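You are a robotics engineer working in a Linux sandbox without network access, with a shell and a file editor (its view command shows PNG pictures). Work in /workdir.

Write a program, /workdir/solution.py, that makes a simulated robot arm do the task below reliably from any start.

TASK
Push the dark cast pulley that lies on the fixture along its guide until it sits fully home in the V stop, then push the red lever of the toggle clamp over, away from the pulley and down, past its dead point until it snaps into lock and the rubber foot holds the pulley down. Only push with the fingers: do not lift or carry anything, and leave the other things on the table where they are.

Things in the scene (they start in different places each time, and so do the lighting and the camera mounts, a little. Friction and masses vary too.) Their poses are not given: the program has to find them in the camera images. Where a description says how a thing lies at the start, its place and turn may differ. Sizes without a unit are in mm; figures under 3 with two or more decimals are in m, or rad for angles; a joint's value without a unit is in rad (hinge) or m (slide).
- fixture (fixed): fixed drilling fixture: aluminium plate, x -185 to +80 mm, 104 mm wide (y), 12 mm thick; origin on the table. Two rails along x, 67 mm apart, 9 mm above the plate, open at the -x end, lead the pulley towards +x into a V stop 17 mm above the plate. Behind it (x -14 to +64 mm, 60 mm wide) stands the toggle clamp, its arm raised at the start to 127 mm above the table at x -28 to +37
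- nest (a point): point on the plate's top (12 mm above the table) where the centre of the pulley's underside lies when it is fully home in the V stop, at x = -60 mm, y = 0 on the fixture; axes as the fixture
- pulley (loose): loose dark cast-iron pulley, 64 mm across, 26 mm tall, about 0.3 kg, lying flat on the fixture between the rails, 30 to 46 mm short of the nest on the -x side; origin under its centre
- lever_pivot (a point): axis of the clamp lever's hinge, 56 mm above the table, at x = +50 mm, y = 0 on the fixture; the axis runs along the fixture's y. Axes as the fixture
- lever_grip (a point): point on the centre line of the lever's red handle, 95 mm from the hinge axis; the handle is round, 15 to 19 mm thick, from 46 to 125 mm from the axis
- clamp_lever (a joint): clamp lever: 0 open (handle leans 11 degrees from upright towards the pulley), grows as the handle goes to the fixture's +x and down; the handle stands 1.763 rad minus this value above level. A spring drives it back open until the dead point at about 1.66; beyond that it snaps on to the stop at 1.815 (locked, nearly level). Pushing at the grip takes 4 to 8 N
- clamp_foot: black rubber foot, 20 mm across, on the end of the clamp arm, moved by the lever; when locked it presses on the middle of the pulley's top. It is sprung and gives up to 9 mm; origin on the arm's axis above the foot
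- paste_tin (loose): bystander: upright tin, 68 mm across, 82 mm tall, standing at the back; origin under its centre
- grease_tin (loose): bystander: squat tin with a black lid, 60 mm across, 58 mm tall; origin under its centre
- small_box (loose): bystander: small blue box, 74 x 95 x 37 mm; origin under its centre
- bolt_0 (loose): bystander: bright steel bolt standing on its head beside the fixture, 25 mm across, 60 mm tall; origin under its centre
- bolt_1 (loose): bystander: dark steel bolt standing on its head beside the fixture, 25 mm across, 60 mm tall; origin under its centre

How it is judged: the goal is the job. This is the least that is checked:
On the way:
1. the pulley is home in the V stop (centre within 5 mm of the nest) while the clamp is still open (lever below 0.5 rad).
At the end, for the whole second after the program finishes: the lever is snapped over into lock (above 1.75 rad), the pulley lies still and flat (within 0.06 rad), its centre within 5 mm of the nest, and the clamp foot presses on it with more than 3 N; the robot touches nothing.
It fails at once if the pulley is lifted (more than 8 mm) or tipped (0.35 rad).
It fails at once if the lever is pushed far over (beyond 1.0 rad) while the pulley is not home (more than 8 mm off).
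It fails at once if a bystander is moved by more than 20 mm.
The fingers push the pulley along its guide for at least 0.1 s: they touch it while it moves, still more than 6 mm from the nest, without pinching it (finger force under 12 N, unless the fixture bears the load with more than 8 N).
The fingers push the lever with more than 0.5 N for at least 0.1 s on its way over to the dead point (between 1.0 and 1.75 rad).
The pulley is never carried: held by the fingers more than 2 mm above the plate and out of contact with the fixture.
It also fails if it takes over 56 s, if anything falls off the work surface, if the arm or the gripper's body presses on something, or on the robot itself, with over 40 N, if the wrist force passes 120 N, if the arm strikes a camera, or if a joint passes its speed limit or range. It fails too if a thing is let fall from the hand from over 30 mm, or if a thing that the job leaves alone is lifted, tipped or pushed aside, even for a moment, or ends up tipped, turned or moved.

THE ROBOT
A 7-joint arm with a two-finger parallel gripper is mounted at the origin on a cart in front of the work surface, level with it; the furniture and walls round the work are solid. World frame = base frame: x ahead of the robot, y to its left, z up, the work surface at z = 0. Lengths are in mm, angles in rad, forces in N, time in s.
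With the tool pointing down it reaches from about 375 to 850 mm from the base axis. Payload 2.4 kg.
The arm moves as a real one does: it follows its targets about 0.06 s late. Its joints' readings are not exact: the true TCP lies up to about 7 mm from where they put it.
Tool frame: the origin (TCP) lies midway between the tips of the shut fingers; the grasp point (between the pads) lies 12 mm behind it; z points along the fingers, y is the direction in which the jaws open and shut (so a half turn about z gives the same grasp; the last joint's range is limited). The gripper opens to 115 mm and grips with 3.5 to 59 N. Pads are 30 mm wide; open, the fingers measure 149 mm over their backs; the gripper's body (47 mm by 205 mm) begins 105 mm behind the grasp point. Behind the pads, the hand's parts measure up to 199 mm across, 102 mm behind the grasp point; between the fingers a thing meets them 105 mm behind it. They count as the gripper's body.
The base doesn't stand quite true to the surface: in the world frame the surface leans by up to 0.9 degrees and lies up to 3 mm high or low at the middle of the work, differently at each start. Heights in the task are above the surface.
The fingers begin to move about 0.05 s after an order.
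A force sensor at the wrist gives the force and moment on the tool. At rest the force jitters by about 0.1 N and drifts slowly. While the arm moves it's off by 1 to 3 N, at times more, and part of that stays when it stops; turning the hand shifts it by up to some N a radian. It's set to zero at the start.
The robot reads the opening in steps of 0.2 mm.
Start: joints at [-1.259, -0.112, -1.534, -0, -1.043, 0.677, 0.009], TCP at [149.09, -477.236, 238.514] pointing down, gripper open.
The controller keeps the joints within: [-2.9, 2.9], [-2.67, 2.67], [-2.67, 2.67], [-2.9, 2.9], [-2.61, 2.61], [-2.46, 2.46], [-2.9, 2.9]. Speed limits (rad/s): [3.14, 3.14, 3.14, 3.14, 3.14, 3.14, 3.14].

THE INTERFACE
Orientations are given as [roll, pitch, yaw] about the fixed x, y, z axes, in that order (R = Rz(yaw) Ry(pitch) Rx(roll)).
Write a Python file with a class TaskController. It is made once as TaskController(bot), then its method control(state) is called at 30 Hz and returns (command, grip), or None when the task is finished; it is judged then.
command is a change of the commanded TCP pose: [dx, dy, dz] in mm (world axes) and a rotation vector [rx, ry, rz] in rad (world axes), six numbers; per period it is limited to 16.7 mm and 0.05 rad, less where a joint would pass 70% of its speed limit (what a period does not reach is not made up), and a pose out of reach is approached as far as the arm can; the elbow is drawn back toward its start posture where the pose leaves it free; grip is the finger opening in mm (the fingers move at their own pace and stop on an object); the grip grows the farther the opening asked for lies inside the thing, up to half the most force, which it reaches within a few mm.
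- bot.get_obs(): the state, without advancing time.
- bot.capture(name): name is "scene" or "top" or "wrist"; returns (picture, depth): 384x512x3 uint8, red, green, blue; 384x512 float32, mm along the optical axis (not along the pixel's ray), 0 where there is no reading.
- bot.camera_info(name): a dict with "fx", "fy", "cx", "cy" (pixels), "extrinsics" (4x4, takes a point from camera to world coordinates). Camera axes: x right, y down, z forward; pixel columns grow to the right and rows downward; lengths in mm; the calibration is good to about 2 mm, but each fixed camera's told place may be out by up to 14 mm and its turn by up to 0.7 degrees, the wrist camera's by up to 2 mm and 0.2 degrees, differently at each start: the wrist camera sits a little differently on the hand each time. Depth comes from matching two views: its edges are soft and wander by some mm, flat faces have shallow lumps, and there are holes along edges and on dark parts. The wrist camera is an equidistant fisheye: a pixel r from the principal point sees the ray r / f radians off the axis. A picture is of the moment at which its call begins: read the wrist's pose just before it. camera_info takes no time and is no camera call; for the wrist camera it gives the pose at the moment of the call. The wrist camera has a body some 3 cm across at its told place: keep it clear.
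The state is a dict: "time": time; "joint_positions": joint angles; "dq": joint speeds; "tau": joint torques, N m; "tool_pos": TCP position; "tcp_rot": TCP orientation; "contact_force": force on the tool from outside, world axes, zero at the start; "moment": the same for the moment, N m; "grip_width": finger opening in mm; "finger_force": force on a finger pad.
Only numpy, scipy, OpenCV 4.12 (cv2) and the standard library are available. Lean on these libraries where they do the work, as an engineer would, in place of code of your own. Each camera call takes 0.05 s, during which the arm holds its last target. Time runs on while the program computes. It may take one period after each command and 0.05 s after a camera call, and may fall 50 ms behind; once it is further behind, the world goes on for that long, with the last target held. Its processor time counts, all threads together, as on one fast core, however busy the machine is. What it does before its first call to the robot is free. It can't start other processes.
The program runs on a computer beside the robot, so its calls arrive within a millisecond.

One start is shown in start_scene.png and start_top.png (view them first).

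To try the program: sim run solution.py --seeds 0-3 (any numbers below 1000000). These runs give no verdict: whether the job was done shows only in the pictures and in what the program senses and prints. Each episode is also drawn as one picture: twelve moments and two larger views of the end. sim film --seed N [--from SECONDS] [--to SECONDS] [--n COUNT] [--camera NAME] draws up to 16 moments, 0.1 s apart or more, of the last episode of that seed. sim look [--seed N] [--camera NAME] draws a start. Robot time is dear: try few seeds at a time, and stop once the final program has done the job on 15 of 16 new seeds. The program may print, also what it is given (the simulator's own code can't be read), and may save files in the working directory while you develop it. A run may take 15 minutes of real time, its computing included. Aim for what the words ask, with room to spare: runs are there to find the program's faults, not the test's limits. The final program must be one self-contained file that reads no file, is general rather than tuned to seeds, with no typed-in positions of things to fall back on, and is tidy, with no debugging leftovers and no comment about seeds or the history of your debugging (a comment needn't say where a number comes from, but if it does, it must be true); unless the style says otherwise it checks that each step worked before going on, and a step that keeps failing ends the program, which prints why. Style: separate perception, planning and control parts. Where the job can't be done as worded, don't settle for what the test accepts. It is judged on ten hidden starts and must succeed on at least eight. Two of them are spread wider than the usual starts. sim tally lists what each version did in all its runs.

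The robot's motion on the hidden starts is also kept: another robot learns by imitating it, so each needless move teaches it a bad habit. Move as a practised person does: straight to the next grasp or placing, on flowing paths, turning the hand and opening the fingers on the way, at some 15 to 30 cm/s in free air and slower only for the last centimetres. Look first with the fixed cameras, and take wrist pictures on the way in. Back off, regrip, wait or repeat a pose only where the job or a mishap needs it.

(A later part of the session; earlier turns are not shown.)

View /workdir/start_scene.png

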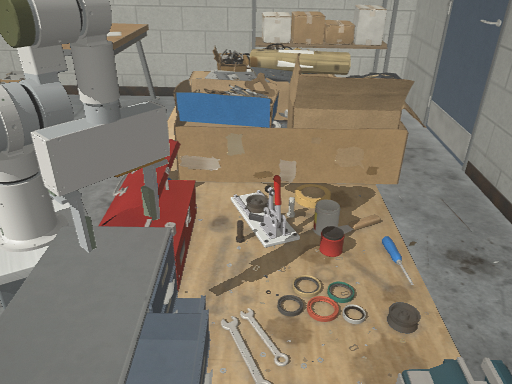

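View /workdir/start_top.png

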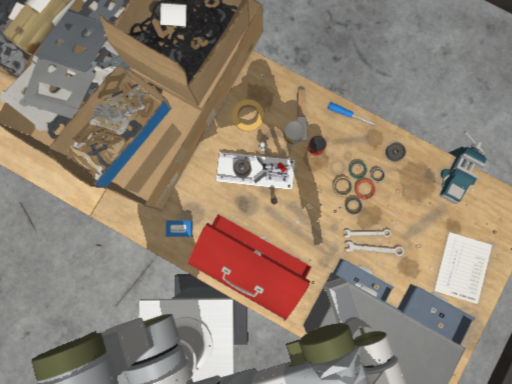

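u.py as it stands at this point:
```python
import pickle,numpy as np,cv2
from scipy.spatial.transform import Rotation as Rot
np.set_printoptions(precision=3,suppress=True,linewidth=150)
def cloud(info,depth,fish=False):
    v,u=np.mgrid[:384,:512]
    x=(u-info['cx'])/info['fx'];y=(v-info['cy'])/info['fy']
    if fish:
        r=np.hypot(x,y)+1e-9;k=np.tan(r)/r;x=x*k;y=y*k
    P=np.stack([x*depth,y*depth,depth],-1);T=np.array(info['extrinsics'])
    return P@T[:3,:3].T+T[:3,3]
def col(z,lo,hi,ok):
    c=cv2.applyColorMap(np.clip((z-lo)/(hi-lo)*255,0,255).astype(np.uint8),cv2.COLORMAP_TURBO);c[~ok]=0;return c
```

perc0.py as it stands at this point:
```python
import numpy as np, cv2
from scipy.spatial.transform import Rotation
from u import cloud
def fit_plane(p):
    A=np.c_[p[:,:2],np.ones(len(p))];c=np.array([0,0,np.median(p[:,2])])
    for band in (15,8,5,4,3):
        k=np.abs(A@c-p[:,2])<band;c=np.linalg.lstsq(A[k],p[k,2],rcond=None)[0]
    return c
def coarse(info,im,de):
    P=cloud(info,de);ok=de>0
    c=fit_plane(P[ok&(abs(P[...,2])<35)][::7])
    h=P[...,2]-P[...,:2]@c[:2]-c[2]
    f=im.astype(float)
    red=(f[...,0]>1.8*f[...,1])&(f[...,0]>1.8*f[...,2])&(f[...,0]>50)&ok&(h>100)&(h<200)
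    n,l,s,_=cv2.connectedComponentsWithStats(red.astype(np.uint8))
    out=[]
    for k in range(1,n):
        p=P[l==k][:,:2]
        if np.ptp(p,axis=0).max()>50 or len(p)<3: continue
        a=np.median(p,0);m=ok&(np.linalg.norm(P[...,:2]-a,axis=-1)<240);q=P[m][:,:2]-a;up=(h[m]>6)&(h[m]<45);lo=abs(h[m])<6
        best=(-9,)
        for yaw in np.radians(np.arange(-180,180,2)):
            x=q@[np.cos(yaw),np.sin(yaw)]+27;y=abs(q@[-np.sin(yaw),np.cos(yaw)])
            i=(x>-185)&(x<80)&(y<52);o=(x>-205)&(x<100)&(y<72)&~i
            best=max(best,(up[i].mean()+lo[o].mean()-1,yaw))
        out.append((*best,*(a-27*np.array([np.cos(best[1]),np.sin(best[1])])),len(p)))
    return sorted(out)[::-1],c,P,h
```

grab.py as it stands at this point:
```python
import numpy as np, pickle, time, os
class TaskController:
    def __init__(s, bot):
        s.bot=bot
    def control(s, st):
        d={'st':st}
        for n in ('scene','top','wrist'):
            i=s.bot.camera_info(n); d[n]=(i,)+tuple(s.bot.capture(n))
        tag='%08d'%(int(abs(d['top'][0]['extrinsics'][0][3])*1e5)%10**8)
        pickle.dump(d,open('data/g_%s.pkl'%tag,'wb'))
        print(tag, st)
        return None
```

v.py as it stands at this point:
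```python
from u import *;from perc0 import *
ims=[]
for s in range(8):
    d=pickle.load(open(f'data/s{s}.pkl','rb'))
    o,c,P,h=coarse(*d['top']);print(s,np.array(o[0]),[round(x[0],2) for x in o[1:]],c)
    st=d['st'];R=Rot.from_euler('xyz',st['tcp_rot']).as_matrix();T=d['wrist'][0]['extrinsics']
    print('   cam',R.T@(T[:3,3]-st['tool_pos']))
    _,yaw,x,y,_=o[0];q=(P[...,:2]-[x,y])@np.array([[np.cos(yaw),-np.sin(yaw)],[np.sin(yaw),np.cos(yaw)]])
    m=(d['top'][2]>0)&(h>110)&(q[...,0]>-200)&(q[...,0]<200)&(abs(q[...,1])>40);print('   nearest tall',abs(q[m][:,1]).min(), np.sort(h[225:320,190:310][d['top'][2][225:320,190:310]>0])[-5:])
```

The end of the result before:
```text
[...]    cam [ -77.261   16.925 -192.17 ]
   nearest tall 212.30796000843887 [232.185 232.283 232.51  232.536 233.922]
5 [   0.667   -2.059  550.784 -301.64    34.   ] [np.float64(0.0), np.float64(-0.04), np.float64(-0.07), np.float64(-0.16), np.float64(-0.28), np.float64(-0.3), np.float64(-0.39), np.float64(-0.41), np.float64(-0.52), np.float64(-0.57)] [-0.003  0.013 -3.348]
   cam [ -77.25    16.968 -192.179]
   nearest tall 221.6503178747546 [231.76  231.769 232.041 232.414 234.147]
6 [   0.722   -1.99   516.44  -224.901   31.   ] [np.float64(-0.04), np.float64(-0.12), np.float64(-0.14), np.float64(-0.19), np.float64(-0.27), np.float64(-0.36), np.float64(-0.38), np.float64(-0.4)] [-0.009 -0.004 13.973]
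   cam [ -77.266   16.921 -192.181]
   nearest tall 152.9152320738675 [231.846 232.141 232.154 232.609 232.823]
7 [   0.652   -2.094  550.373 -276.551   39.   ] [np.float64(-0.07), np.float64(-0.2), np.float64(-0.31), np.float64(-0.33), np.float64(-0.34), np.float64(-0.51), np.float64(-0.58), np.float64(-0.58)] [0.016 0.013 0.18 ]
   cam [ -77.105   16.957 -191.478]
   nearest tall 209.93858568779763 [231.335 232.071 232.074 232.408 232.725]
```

```bash
cd /workdir; (cat u.py; grep -v '^from u' perc0.py; cat <<'E'
class TaskController:
    def __init__(s,bot): s.bot=bot;s.g=s.run();s.log=[];s.pics=[]
    def control(s,st):
        s.st=st;r=next(s.g,None)
        s.log.append((st,s.p.copy()))
        if r is None: pickle.dump((s.log,s.pics,s.fx),open('data/e_%d.pkl'%s.fx[2],'wb'))
        return r
    def go(s,p,yaw,T,g):
        n=int(T*30);p0=s.p.copy();y0=s.yaw
        for k in range(1,n+1):
            u=k/n;u=u*u*(3-2*u);q=p0+(p-p0)*u;y=y0+(yaw-y0)*u
            c=[*(q-s.p),0,0,y-s.yaw];s.p=q;s.yaw=y;yield c,g
    def snap(s,n='wrist'):
        st=s.bot.get_obs();i=s.bot.camera_info(n);s.pics.append((st,i,*s.bot.capture(n)))
    def run(s):
        s.p=np.array([149.09,-477.236,238.514]);s.yaw=s.st['tcp_rot'][2]
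        o=coarse(s.bot.camera_info('top'),*s.bot.capture('top'))[0][0];s.fx=o
        yaw=o[1];e=np.array([np.cos(yaw),np.sin(yaw),0]);O=np.array([o[2],o[3],0]);Z=np.array([0,0,1.])
        yield from s.go(s.p+50*Z,s.yaw,.6,115)
        yield from s.go(O-160*e+290*Z,yaw+np.pi,2.5,0)
        for z in (220,150,100,60):
            yield from s.go(O-160*e+z*Z,yaw+np.pi,.7,0)
            yield from s.go(O-160*e+z*Z,yaw+np.pi,.3,0)
            s.snap()
        s.snap('scene')
        yield from s.go(O-160*e+z*Z,yaw+np.pi,.6,30)
        s.snap()
E
) > ex.py; sim run ex.py --seeds 1-2; ls data pics
```

```text
seed 1: ran (9.61 s, 0.26 s of it while the program computed)
  peaks (forces smoothed over 0.04 s; joint_speed as a share of its limit): {'wrist_N': 1.93, 'joint_speed': 0.26}
seed 2: ran (9.5 s, 0.15 s of it while the program computed)
  peaks (forces smoothed over 0.04 s; joint_speed as a share of its limit): {'wrist_N': 1.75, 'joint_speed': 0.37}
seed 1 drawn, picture: /workdir/pics/film_10_1.png
seed 2 drawn, picture: /workdir/pics/film_10_2.png
2 run
data:
e_503.pkl
e_518.pkl
s0.pkl
s1.pkl
s2.pkl
s3.pkl
s4.pkl
s5.pkl
s6.pkl
s7.pkl

pics:
a.png
all_scene.png
all_top.png
all_wrist.png
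b.png
film_10_1.png
film_10_2.png
```

```bash
cd /workdir; cat > v.py <<'E'
from u import *;from perc0 import *
for n in (503,518):
    log,pics,fx=pickle.load(open(f'data/e_{n}.pkl','rb'))
    print(fx)
    for st,p in log[:24:2]+log[24::10]:print('%.2f'%st['time'],p,st['tool_pos']-p,st['tcp_rot'],st['contact_force'],'%.1f %.1f'%(st['grip_width'],st['finger_force']))
    print(st['joint_positions'])
a=[];b=[]
for st,i,im,de in pics:
    P=cloud(i,de,i['fx']<350);a.append(im[...,::-1]);b.append(col(P[...,2],-10,70,de>0))
    print(fit_plane(P[(de>0)&(abs(P[...,2])<35)][::7]))
cv2.imwrite('pics/a.png',np.vstack([np.hstack(a[:4]),np.hstack(b[:4]),np.hstack(a[4:]+b[4:])]))
E
python3 v.py
```

View /workdir/pics/a.png

View /workdir/pics/film_10_1.png

```text
(np.float64(0.6556815556815556), np.float64(-2.1642082724729685), np.float64(503.1723570563719), np.float64(-311.44319807305055), 25)
0.00 [ 149.09  -477.236  238.96 ] [-1.672  5.791 -8.917] [ 3.142 -0.018  1.874] [0. 0. 0.] 115.3 0.0
0.27 [ 149.09  -477.236  242.218] [ -1.83    6.318 -12.902] [ 3.141 -0.02   1.874] [ 0.113 -0.15  -1.055] 115.2 0.0
0.33 [ 149.09  -477.236  247.945] [ -1.617   5.768 -17.137] [ 3.141 -0.019  1.874] [-0.175  0.093 -1.767] 115.0 0.0
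0.40 [ 149.09  -477.236  255.318] [ -1.296   4.701 -19.295] [ 3.141 -0.017  1.874] [-0.562  0.101 -2.453] 115.0 0.0
0.47 [ 149.09  -477.236  263.514] [ -0.714   2.776 -17.884] [ 3.141 -0.012  1.874] [ 0.75   0.058 -1.648] 115.0 0.0
0.53 [ 149.09  -477.236  271.71 ] [ -0.226   1.202 -15.159] [ 3.141 -0.006  1.874] [ 0.224 -0.274 -0.154] 115.0 0.0
0.60 [ 149.09  -477.236  279.083] [ -0.038   0.326 -12.099] [-3.142 -0.003  1.874] [-0.487  0.208 -0.202] 115.0 0.0
0.67 [ 149.09  -477.236  284.81 ] [-0.026 -0.206 -8.738] [-3.141 -0.     1.874] [0.012 0.814 0.009] 115.0 0.0
0.73 [ 149.09  -477.236  288.068] [ 0.081 -0.475 -4.764] [-3.141  0.001  1.874] [-0.031 -0.48   0.095] 115.0 0.0
0.80 [ 149.324 -477.078  288.515] [-0.123 -0.856 -0.248] [-3.141  0.003  1.874] [-0.307  0.043  1.122] 115.0 0.0
0.87 [ 151.162 -475.842  288.521] [-1.891 -2.27   1.442] [-3.141  0.003  1.874] [-0.179 -0.376  0.628] 114.5 0.0
0.93 [ 154.741 -473.434  288.533] [-5.58  -3.648  0.36 ] [-3.141  0.     1.868] [-1.336 -0.563 -0.982] 109.1 0.0
1.00 [ 159.96  -469.922  288.55 ] [-8.181 -5.577  0.693] [-3.141  0.     1.861] [-0.794 -0.125 -0.21 ] 101.5 0.0
1.33 [ 207.125 -438.188  288.708] [-17.251 -10.861   2.156] [-3.141 -0.001  1.785] [-0.273 -1.224 -1.702] 60.4 0.0
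1.67 [ 280.155 -389.051  288.953] [-22.882 -14.819   2.514] [-3.141 -0.     1.65 ] [-1.412  0.073 -1.036] 19.1 0.0
2.00 [ 366.431 -331.001  289.242] [-26.78  -14.776   1.487] [-3.141 -0.     1.481] [-1.733  0.564 -0.761] 0.5 0.0
2.33 [ 453.339 -272.526  289.533] [-25.969 -14.388   1.25 ] [-3.14  -0.     1.304] [ 0.138  0.129 -1.138] 0.5 0.0
2.67 [ 528.261 -222.116  289.784] [-21.569 -11.645   0.53 ] [-3.139  0.     1.144] [-1.539 -0.176 -1.026] 0.5 0.0
3.00 [ 578.58  -188.26   289.953] [-13.567  -6.435  -0.318] [-3.137  0.001  1.027] [-0.192 -0.722  0.112] 0.5 0.0
3.33 [ 592.643 -178.797  288.216] [-1.506  0.224  1.33 ] [-3.139  0.001  0.978] [ 0.027 -0.481 -0.141] 0.5 0.0
3.67 [ 592.643 -178.797  247.551] [-1.262  0.037 12.164] [-3.137  0.002  0.977] [-1.337 -1.683 -0.324] 0.5 0.0
4.00 [ 592.643 -178.797  220.   ] [-0.999 -0.048  0.453] [-3.139  0.001  0.977] [-0.329 -0.195 -1.098] 0.5 0.0
4.38 [ 592.643 -178.797  218.216] [ 0.146 -0.043  2.038] [ 3.141 -0.     0.977] [-0.296 -0.631  0.366] 0.5 0.0
4.72 [ 592.643 -178.797  177.551] [ 0.447 -0.112 14.96 ] [ 3.139 -0.001  0.977] [-0.212 -1.069  0.872] 0.5 0.0
5.05 [ 592.643 -178.797  150.   ] [-1.077  0.399 -0.268] [-3.139  0.001  0.977] [-1.259 -0.616 -1.43 ] 0.5 0.0
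5.43 [ 592.643 -178.797  148.726] [0.139 0.002 0.853] [3.141 0.    0.977] [-0.848 -0.319  0.489] 0.5 0.0
5.77 [ 592.643 -178.797  119.679] [ 0.202 -0.01  10.312] [ 3.141 -0.     0.977] [-0.747 -1.232  0.288] 0.5 0.0
6.10 [ 592.643 -178.797  100.   ] [-0.846  0.298 -0.262] [-3.139  0.001  0.977] [-0.906 -0.379 -1.163] 0.5 0.0
6.48 [ 592.643 -178.797   98.981] [0.129 0.019 0.662] [3.141 0.    0.977] [-0.797 -0.593  0.073] 0.5 0.0
6.82 [ 592.643 -178.797   75.743] [0.147 0.001 8.215] [ 3.141 -0.     0.977] [ 0.284 -0.049  0.155] 0.5 0.0
7.15 [ 592.643 -178.797   60.   ] [-0.734  0.261 -0.247] [-3.14   0.001  0.977] [-0.291 -0.412 -0.434] 0.5 0.0
7.58 [ 592.643 -178.797   60.   ] [-0.239  0.131 -0.634] [-3.141  0.     0.977] [-0.734 -0.537 -0.11 ] 0.5 0.0
7.92 [ 592.643 -178.797   60.   ] [ 0.161  0.008 -0.478] [3.141 0.    0.977] [-0.729 -0.831 -0.304] 29.0 0.0
[-0.286  0.309 -1.458 -0.    -0.808  0.567  1.878]
(np.float64(0.7250681914226076), np.float64(-1.6755160819145565), np.float64(518.7368844551356), np.float64(-362.3279713839383), 34)
0.00 [ 149.09  -477.236  238.96 ] [-0.052  2.049 -3.357] [ 3.14  -0.008  1.874] [0. 0. 0.] 115.3 0.0
0.38 [ 149.09  -477.236  242.218] [ 0.078  1.799 -6.209] [ 3.14  -0.007  1.874] [-0.191  0.208 -0.517] 115.2 0.0
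0.44 [ 149.09  -477.236  247.945] [  0.246   1.427 -10.658] [ 3.14  -0.007  1.874] [-0.037 -0.215 -1.326] 115.0 0.0
0.51 [ 149.09  -477.236  255.318] [  0.173   1.573 -13.265] [ 3.14  -0.007  1.874] [-0.158  0.968 -0.316] 115.0 0.0
0.57 [ 149.09  -477.236  263.514] [  0.36    0.908 -13.806] [ 3.14  -0.006  1.874] [0.749 0.826 0.506] 115.0 0.0
0.64 [ 149.09  -477.236  271.71 ] [  0.511   0.339 -13.204] [ 3.14  -0.004  1.874] [-0.069  0.062 -0.945] 115.0 0.0
0.71 [ 149.09  -477.236  279.083] [  0.624   0.012 -11.124] [ 3.14  -0.002  1.874] [ 0.049  0.251 -0.972] 115.0 0.0
0.78 [ 149.09  -477.236  284.81 ] [ 0.722 -0.441 -8.048] [3.14  0.    1.874] [ 0.179  0.569 -0.691] 115.0 0.0
0.84 [ 149.09  -477.236  288.068] [ 0.787 -0.635 -4.284] [3.14  0.002 1.874] [0.016 0.101 0.981] 115.0 0.0
0.91 [ 149.294 -477.091  288.515] [ 0.389 -0.902 -0.117] [3.141 0.003 1.874] [0.107 0.821 0.564] 115.0 0.0
0.97 [ 150.895 -475.956  288.521] [-1.387 -2.168  1.397] [3.141 0.003 1.874] [0.016 0.136 0.81 ] 114.5 0.0
1.04 [ 154.013 -473.745  288.533] [-4.622 -3.338  0.431] [3.141 0.    1.87 ] [-0.825 -0.3   -0.141] 109.1 0.0
1.11 [ 158.559 -470.52   288.55 ] [-6.98  -5.364  1.187] [-3.141  0.001  1.866] [-0.953 -0.164 -0.515] 101.5 0.0
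1.44 [ 199.644 -441.381  288.708] [-14.554  -9.256   1.485] [-3.141 -0.002  1.833] [ 1.231  0.3   -0.675] 60.4 0.0
1.77 [ 263.258 -396.263  288.953] [-19.562 -12.795   1.832] [-3.141 -0.001  1.772] [-1.218  0.276 -0.16 ] 19.1 0.0
2.11 [ 338.412 -342.96   289.242] [-23.222 -12.408   1.529] [-3.141 -0.001  1.695] [-0.993  0.442  0.051] 0.5 0.0
2.44 [ 414.116 -289.268  289.533] [-22.689 -12.001   0.801] [-3.141 -0.001  1.615] [-1.067 -0.802  0.102] 0.5 0.0
2.77 [ 479.379 -242.981  289.784] [-19.026  -9.438   0.35 ] [-3.14  -0.001  1.543] [-1.046 -0.139  1.073] 0.5 0.0
3.11 [ 523.211 -211.893  289.953] [-12.179  -4.658  -0.198] [-3.138 -0.001  1.49 ] [-0.119 -0.782 -0.319] 0.5 0.0
3.44 [ 535.461 -203.204  288.216] [-0.933  0.63   1.442] [-3.14  -0.001  1.467] [-0.441 -0.097  0.411] 0.5 0.0
3.77 [ 535.461 -203.204  247.551] [-0.812  0.552 12.789] [-3.138 -0.001  1.466] [-0.922  0.404 -0.501] 0.5 0.0
4.11 [ 535.461 -203.204  220.   ] [-0.683  0.497  1.145] [-3.141 -0.001  1.466] [-0.369 -0.051 -1.   ] 0.5 0.0
4.49 [ 535.461 -203.204  218.216] [-0.092 -0.107  1.866] [3.141 0.    1.466] [-1.153 -0.208 -0.054] 0.5 0.0
4.83 [ 535.461 -203.204  177.551] [-0.182 -0.057 13.178] [-3.141  0.     1.466] [-0.906  0.139 -0.359] 0.5 0.0
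5.16 [ 535.461 -203.204  150.   ] [-1.148  0.333 -0.32 ] [-3.138 -0.001  1.466] [-0.982 -0.739 -0.615] 0.5 0.0
5.54 [ 535.461 -203.204  148.726] [ 0.01  -0.125  0.681] [-3.141  0.     1.466] [-0.414 -0.331  0.658] 0.5 0.0
5.88 [ 535.461 -203.204  119.679] [ 0.129 -0.164 10.295] [3.141 0.001 1.466] [-1.218 -0.14  -0.059] 0.5 0.0
6.21 [ 535.461 -203.204  100.   ] [-0.877  0.212 -0.188] [-3.139 -0.     1.466] [-1.171 -0.084 -0.365] 0.5 0.0
6.59 [ 535.461 -203.204   98.981] [ 0.107 -0.172  0.613] [3.141 0.    1.466] [-0.488 -0.235  0.178] 0.5 0.0
6.92 [ 535.461 -203.204   75.743] [ 0.072 -0.14   8.115] [3.141 0.    1.466] [-1.756  0.159 -0.17 ] 0.5 0.0
7.26 [ 535.461 -203.204   60.   ] [-0.765  0.155 -0.202] [-3.14  -0.     1.466] [-1.032 -0.58  -0.659] 0.5 0.0
7.69 [ 535.461 -203.204   60.   ] [-0.25  -0.056 -0.657] [-3.141  0.     1.466] [-0.966 -0.506 -0.213] 0.5 0.0
8.03 [ 535.461 -203.204   60.   ] [ 0.09   0.032 -0.423] [ 3.142 -0.     1.466] [-0.594 -0.38   0.301] 29.0 0.0
[-0.355  0.185 -1.595  0.    -0.849  0.512  1.321]
[-0.022 -0.001  7.312]
[-0.022 -0.001  7.159]
[-0.021 -0.001  6.179]
[-0.02  -0.001  5.88 ]
[-0.011  0.006  7.281]
[-0.02  -0.001  5.768]
```

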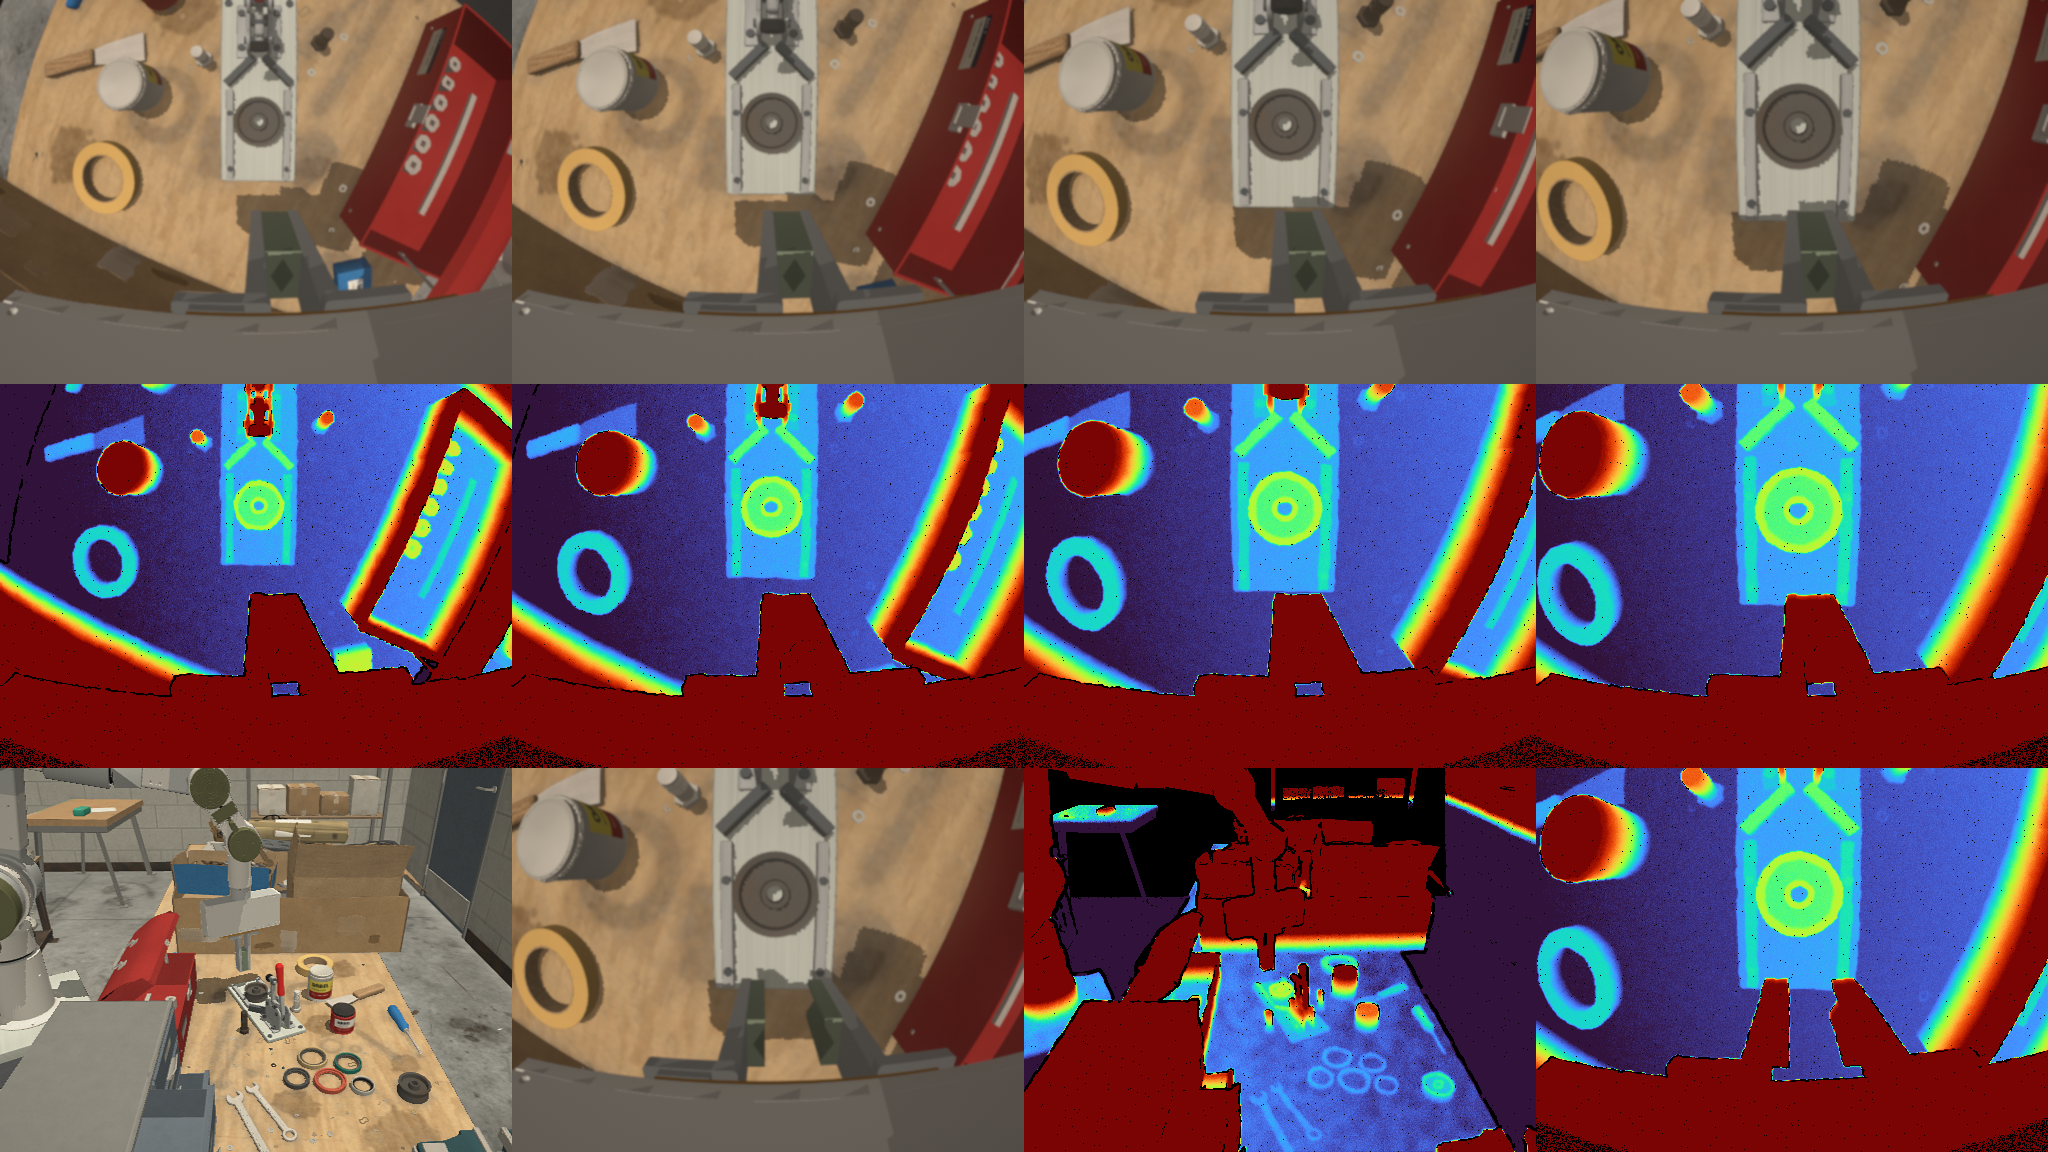

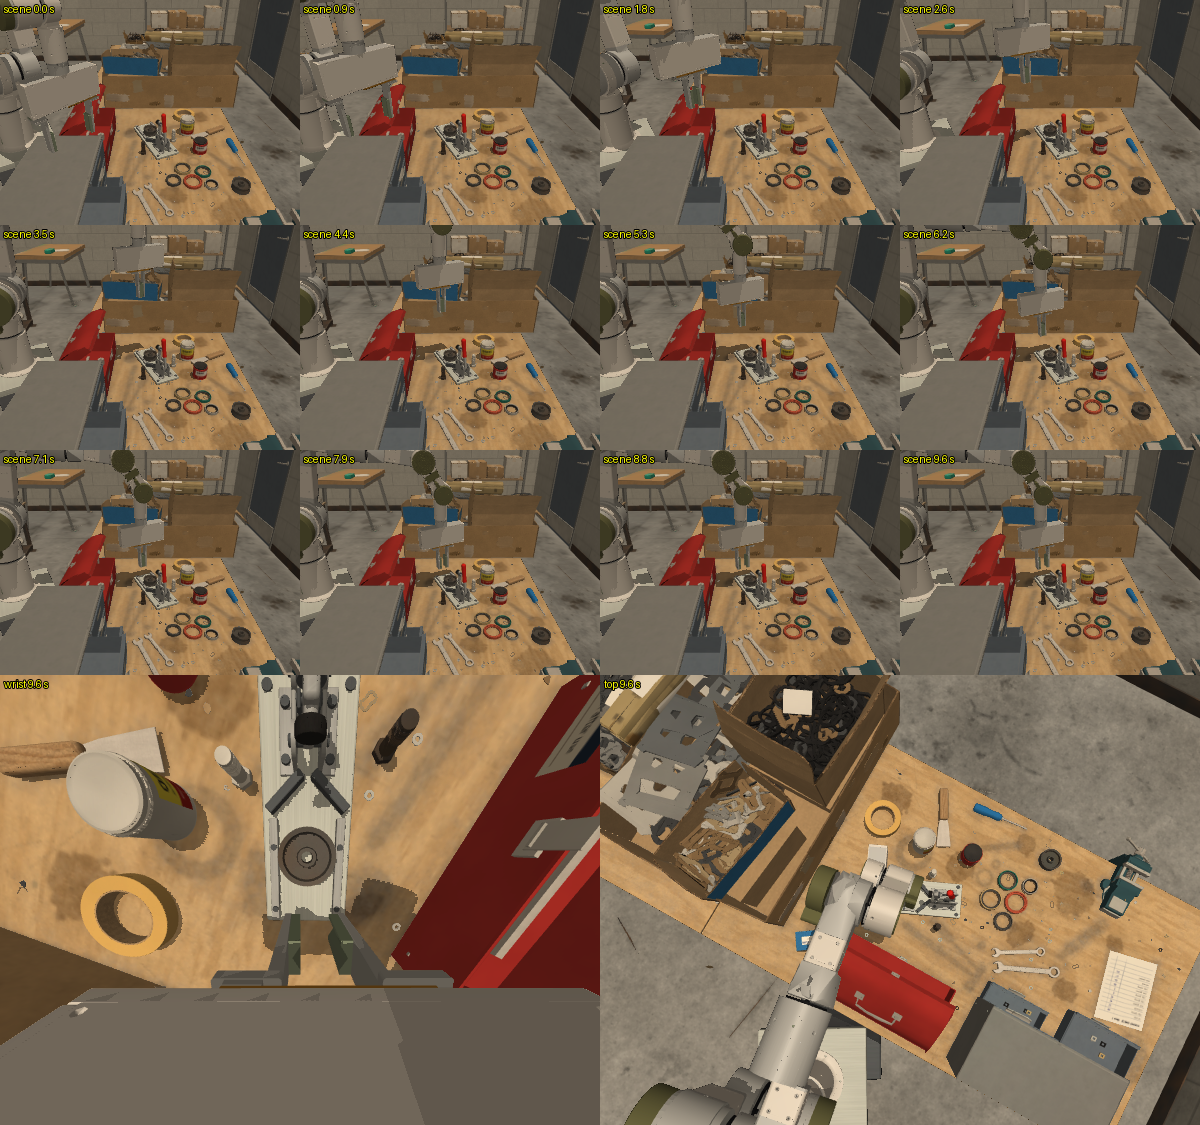

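```bash
cd /workdir; cat > v.py <<'E'
from u import *;from perc0 import *
out=[]
for n in (503,518):
  log,pics,fx=pickle.load(open(f'data/e_{n}.pkl','rb'))
  st,i,im,de=pics[1];P=cloud(i,de,1);R=Rot.from_euler('xyz',st['tcp_rot']).as_matrix()
  Q=((P-st['tool_pos'])@R)[de>0]
  for z in range(-60,6,5):
    m=(Q[:,2]>z)&(Q[:,2]<z+5)&(abs(Q[:,0])<40)&(abs(Q[:,1])<50)
    if m.sum()>3:print(z,m.sum(),np.percentile(Q[m,0],[5,50,95]),np.percentile(Q[m,1],[1,99]))
  c=fit_plane(P[(de>0)&(abs(P[...,2])<35)][::7]);print(c);h=P[...,2]-P[...,:2]@c[:2]-c[2]
  yaw=fx[1];q=(P[...,:2]-fx[2:4])@np.array([[np.cos(yaw),-np.sin(yaw)],[np.sin(yaw),np.cos(yaw)]])
  I=np.zeros((720,1600,3),np.uint8);C=col(h,-5,45,de>0)
  for v,u in zip(*np.nonzero((de>0)&(h<140)&(abs(q[...,1])<90)&(abs(q[...,0]+60)<200))):
    cv2.circle(I,(int((q[v,u,0]+260)*4),int((90-q[v,u,1])*4)),3,C[v,u].tolist(),-1)
  for x in range(-200,100,20):cv2.line(I,((x+260)*4,0),((x+260)*4,720),(255,255,255));cv2.putText(I,str(x),((x+260)*4,20),0,.6,(255,255,255))
  for y in (-52,0,52):cv2.line(I,(0,(90-y)*4),(1600,(90-y)*4),(255,255,255))
  out.append(I)
  m=(de>0)&(q[...,0]>-170)&(q[...,0]<-145)&(h<45)
  print([(y,round(float(np.median(h[m&(abs(q[...,1]-y)<1)])),1)) for y in range(-64,66,2)])
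cv2.imwrite('pics/a.png',np.vstack(out))
E
python3 v.py
```

View /workdir/pics/a.png

```text
-60 451 [-13.802 -12.361  10.532] [-16.415  16.246]
-55 358 [-13.625 -12.601  10.994] [-16.438  15.931]
-50 304 [-13.678 -12.406  11.215] [-17.187  17.261]
-45 271 [-13.773 -12.328  11.031] [-15.112  16.17 ]
-40 216 [-13.834 -12.303   9.689] [-17.063  16.152]
-35 171 [-13.532 -12.532 -11.728] [-19.763  15.163]
-30 165 [-13.425 -12.433 -10.826] [-15.922  16.096]
-25 145 [-13.607 -12.436 -11.617] [-16.842  15.467]
-20 150 [-13.788 -12.322 -11.613] [-16.409  15.437]
-15 147 [-13.803 -12.482 -11.081] [-19.466  16.037]
-10 126 [-13.852 -12.628 -12.   ] [-18.149  15.856]
-5 62 [-13.609 -12.526 -10.351] [-28.502  15.589]
0 15 [-11.616 -10.726   2.48 ] [-36.257  15.968]
5 13 [-10.541  -9.33   -5.715] [-20.121  14.625]
[-0.008  0.009  0.837]
[(-64, 7.0), (-62, 10.6), (-60, 11.7), (-58, 12.0), (-56, 13.2), (-54, 19.0), (-52, 21.3), (-50, 21.3), (-48, 21.1), (-46, 18.0), (-44, 12.2), (-42, 11.5), (-40, 11.6), (-38, 11.9), (-36, 11.8), (-34, 12.1), (-32, 12.0), (-30, 11.9), (-28, 12.0), (-26, 11.6), (-24, 11.8), (-22, 11.5), (-20, 12.0), (-18, 12.1), (-16, 11.8), (-14, 12.0), (-12, 11.9), (-10, 11.8), (-8, 12.2), (-6, 12.0), (-4, 12.0), (-2, 11.9), (0, 11.9), (2, 11.6), (4, 11.8), (6, 12.0), (8, 12.0), (10, 11.7), (12, 11.9), (14, 11.7), (16, 12.0), (18, 12.1), (20, 11.6), (22, 13.9), (24, 20.1), (26, 21.3), (28, 21.4), (30, 21.5), (32, 19.7), (34, 13.3), (36, 11.7), (38, 11.8), (40, 9.5), (42, 1.9), (44, 0.0), (46, -0.5), (48, 0.1), (50, 0.0), (52, 0.2), (54, -0.4), (56, -0.3), (58, -0.1), (60, -0.1), (62, 0.0), (64, -0.1)]
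-60 418 [-14.59  -13.253   9.733] [-17.094  18.138]
-55 347 [-14.567 -13.296  10.545] [-14.663  19.337]
-50 319 [-14.601 -13.417   9.965] [-14.311  17.784]
-45 265 [-14.603 -13.448  10.024] [-15.707  18.355]
-40 212 [-14.454 -13.475   8.951] [-15.293  17.824]
-35 178 [-14.356 -13.526 -11.41 ] [-20.19   18.462]
-30 154 [-14.279 -13.576 -12.826] [-16.115  17.569]
-25 171 [-14.178 -13.573 -11.481] [-15.509  18.098]
-20 144 [-14.267 -13.563 -12.833] [-15.541  18.579]
-15 128 [-14.438 -13.574 -12.899] [-19.619  17.789]
-10 118 [-14.412 -13.536 -12.752] [-13.814  16.551]
-5 51 [-14.201 -13.467 -10.53 ] [-16.7    16.993]
0 6 [-12.51  -11.817 -10.178] [-15.311  10.927]
5 20 [-11.359 -10.577  -9.401] [-14.085  15.796]
[-0.022 -0.001  7.159]
[(-64, -0.4), (-62, -0.7), (-60, -0.3), (-58, -0.5), (-56, -0.3), (-54, -0.2), (-52, -0.3), (-50, -0.3), (-48, -0.3), (-46, 1.2), (-44, 6.9), (-42, 9.8), (-40, 11.6), (-38, 11.5), (-36, 13.1), (-34, 17.3), (-32, 20.9), (-30, 20.7), (-28, 21.4), (-26, 20.4), (-24, 12.9), (-22, 11.2), (-20, 11.7), (-18, 11.7), (-16, 11.9), (-14, 11.7), (-12, 11.8), (-10, 11.6), (-8, 11.5), (-6, 11.4), (-4, 11.6), (-2, 11.6), (0, 11.4), (2, 11.8), (4, 11.6), (6, 11.6), (8, 11.3), (10, 11.6), (12, 11.6), (14, 11.6), (16, 11.9), (18, 11.6), (20, 11.8), (22, 11.8), (24, 11.6), (26, 11.8), (28, 12.0), (30, 11.9), (32, 11.7), (34, 11.6), (36, 11.6), (38, 11.6), (40, 11.9), (42, 13.0), (44, 20.0), (46, 21.3), (48, 21.3), (50, 20.9), (52, 19.5), (54, 13.8), (56, 12.0), (58, 11.6), (60, 8.3), (62, 1.1), (64, -0.2)]
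```

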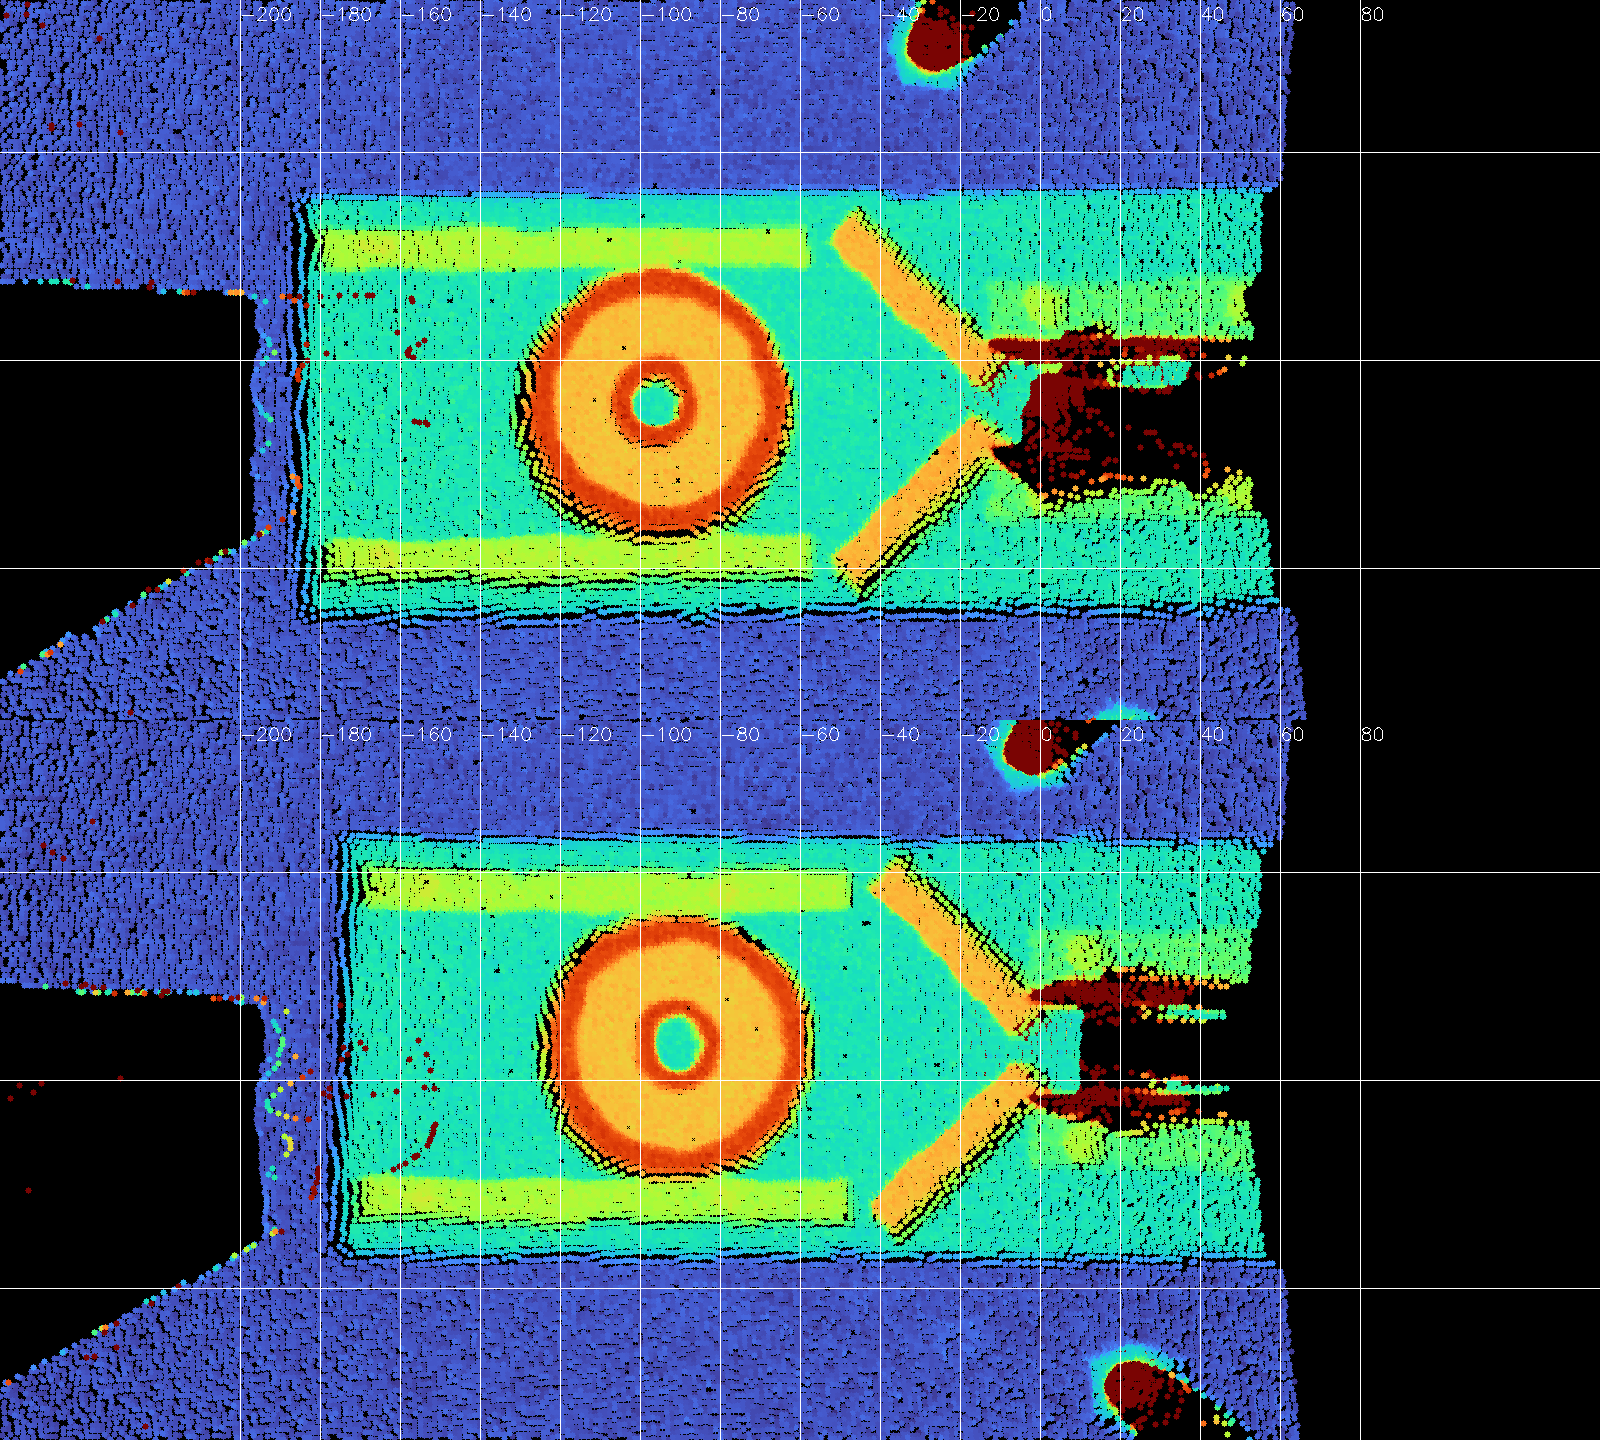

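```bash
cd /workdir; for s in $(seq 8 47); do sim look --seed $s --camera top; done | tail -2; cat > v.py <<'E'
from u import *;from perc0 import *
import glob,re
for s in range(8):
    d=pickle.load(open(f'data/s{s}.pkl','rb'))
    o,c,P,h=coarse(*d['top'])
    _,yaw,x,y,_=o[0];q=(P[...,:2]-[x,y])@np.array([[np.cos(yaw),-np.sin(yaw)],[np.sin(yaw),np.cos(yaw)]])
    r=[]
    for x0,z in ((-160,120),(-160,260),(140,170)):
        m=(d['top'][2]>0)&(h>z)&(h<420);e=np.linalg.norm(np.maximum(abs(q[m]-[x0,0])-[24,103],0),axis=1);k=e.argmin();r.append((round(e[k]),q[m][k].round(),round(h[m][k])))
    print(s,r)
f=sorted(glob.glob('pics/look*'),key=lambda n:[int(x) for x in re.findall(r'\d+',n)]);print(len(f),f[0],cv2.imread(f[0]).shape)
I=[cv2.putText(cv2.resize(cv2.resize(cv2.imread(n),(512,384),interpolation=3)[100:260,150:350],(256,205)),n[9:-4],(2,14),0,.5,(255,255,255)) for n in f[:40]]
cv2.imwrite('pics/a.png',np.vstack([np.hstack(I[k:k+8]) for k in range(0,40,8)]))
E
python3 v.py
```

View /workdir/pics/a.png

```text
picture: /workdir/pics/look_39.png
picture: /workdir/pics/look_40.png
0 [(101, array([-117., -202.]), 126), (180, array([-359.,  145.]), 339), (73, array([ 168., -176.]), 181)]
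1 [(75, array([-217., -171.]), 172), (197, array([-306.,  258.]), 332), (86, array([30.,  1.]), 174)]
2 [(98, array([-105., -196.]), 177), (172, array([-350.,  149.]), 327), (74, array([ 173., -176.]), 202)]
3 [(116, array([-196., -219.]), 126), (181, array([-351.,  174.]), 330), (89, array([27.,  0.]), 170)]
4 [(112, array([-24.,  -2.]), 120), (204, array([-388.,  106.]), 339), (86, array([30.,  0.]), 171)]
5 [(90, array([-274.,  109.]), 173), (121, array([-295.,  151.]), 330), (90, array([26.,  1.]), 174)]
6 [(34, array([-218.,  102.]), 179), (117, array([-244.,  204.]), 312), (69, array([ 106., -171.]), 193)]
7 [(71, array([-255.,  -17.]), 185), (102, array([-277.,  145.]), 338), (92, array([24., -2.]), 172)]
40 pics/look_1.png (384, 512, 3)
```

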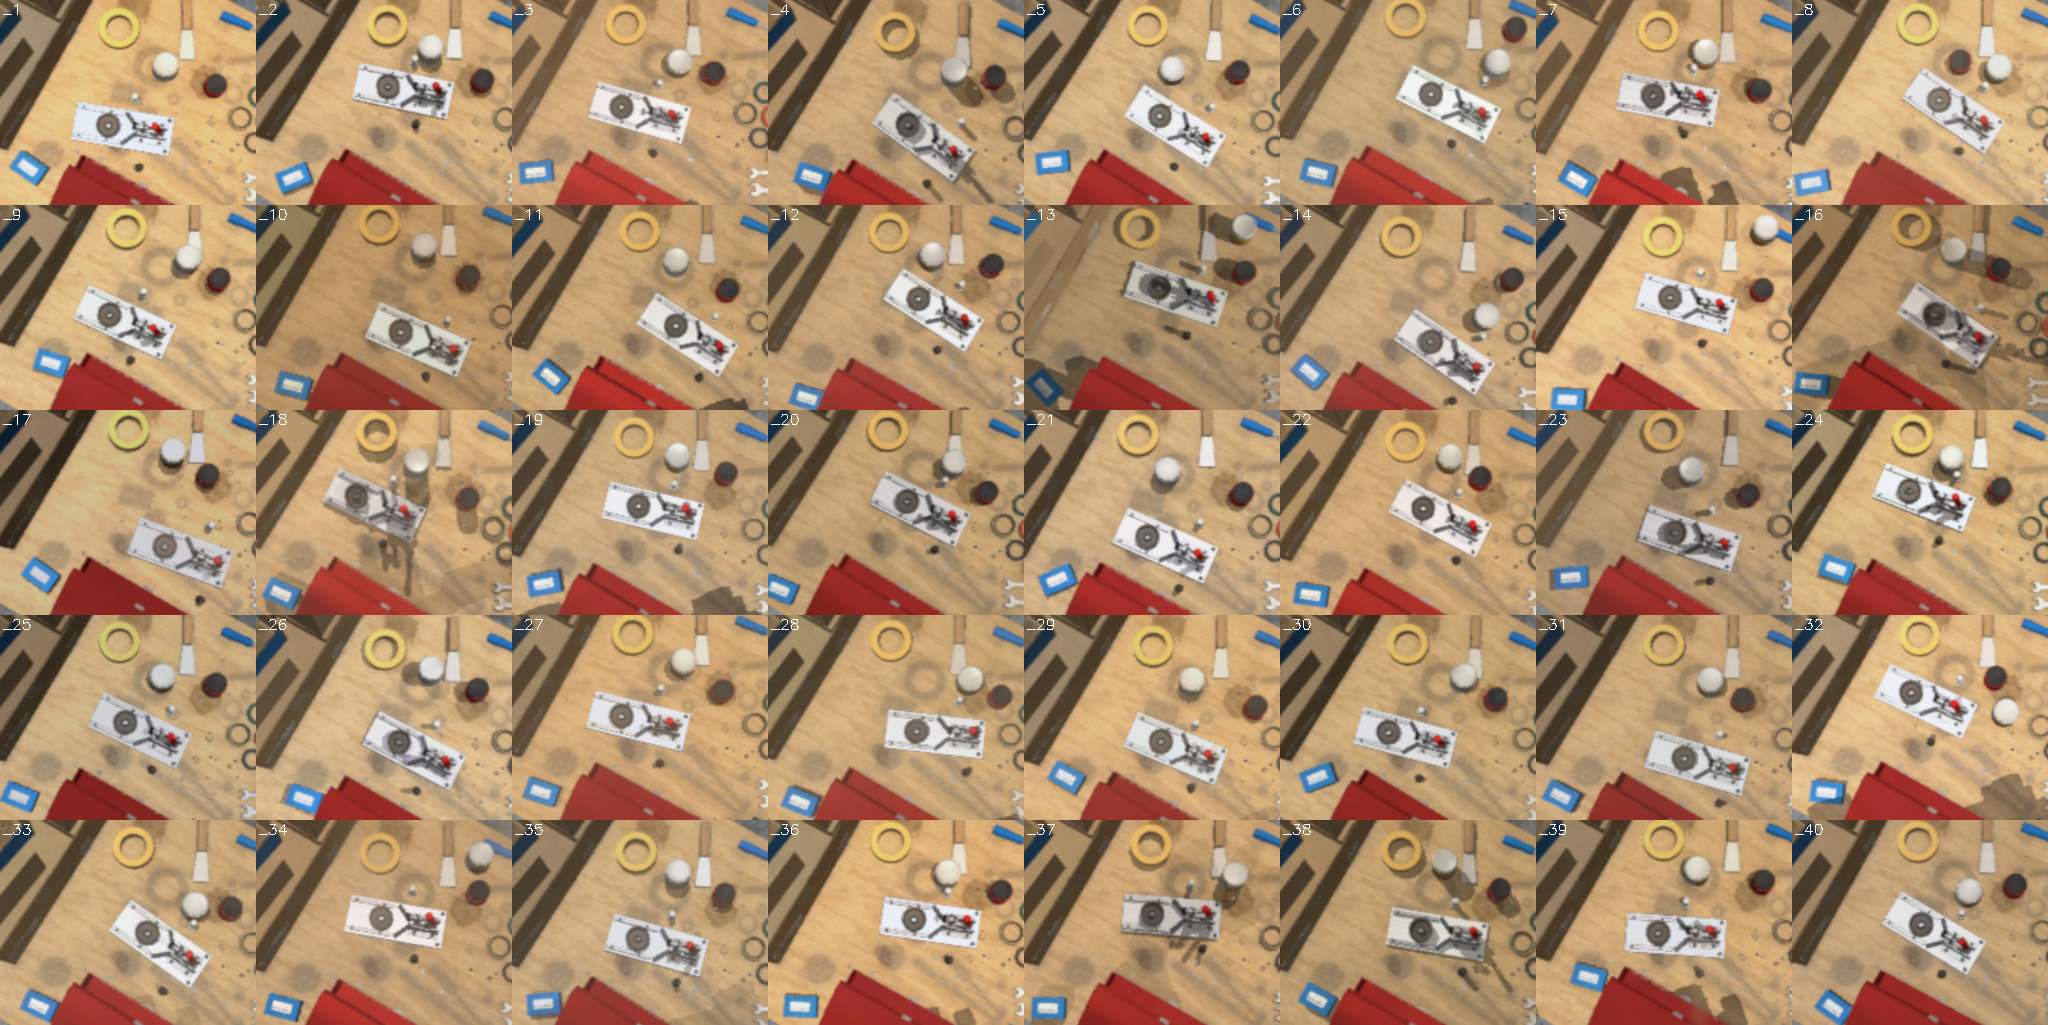

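```bash
cd /workdir; rm pics/look_*; for s in 8 11 16 25 39; do sim run grab.py --seeds $s >/dev/null; mv data/g_*.pkl data/s$s.pkl; done; cat > v.py <<'E'
from u import *;from perc0 import *
for s in (8,11,16,25,39):
    d=pickle.load(open(f'data/s{s}.pkl','rb'))
    o,c,P,h=coarse(*d['top'])
    _,yaw,x,y,_=o[0];q=(P[...,:2]-[x,y])@np.array([[np.cos(yaw),-np.sin(yaw)],[np.sin(yaw),np.cos(yaw)]])
    r=[]
    for x0,z in ((-160,120),(-107,120),(-160,260),(140,170)):
        m=(d['top'][2]>0)&(h>z)&(h<420)&(np.linalg.norm(q,axis=-1)>60);e=np.linalg.norm(np.maximum(abs(q[m]-[x0,0])-[24,103],0),axis=1);k=e.argmin();r.append((round(e[k]),q[m][k].round(),round(h[m][k])))
    print(s,np.array(o[0]),r)
E
python3 v.py
```

```text
8 [   0.737   -1.78   491.876 -286.596   29.   ] [(15, array([-166., -118.]), 122), (26, array([-143., -126.]), 199), (182, array([-248.,  273.]), 324), (103, array([  73., -197.]), 185)]
11 [   0.732   -2.199  446.182 -344.447   38.   ] [(86, array([-125., -188.]), 179), (79, array([ -73., -182.]), 154), (225, array([-404.,  149.]), 336), (39, array([ 200., -119.]), 405)]
16 [   0.743   -2.025  486.031 -277.482   31.   ] [(66, array([-103., -160.]), 201), (57, array([-103., -160.]), 201), (156, array([-304.,  203.]), 311), (69, array([ 105., -171.]), 183)]
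25 [   0.704   -1.99   543.26  -275.591   22.   ] [(62, array([-245.,  110.]), 183), (100, array([ -84., -203.]), 121), (112, array([-282.,  157.]), 300), (125, array([ 113., -228.]), 192)]
39 [   0.629   -2.059  571.953 -296.464   29.   ] [(78, array([-262.,  -25.]), 186), (131, array([-262.,  -25.]), 186), (103, array([-285.,  123.]), 328), (141, array([ 137., -244.]), 185)]
```

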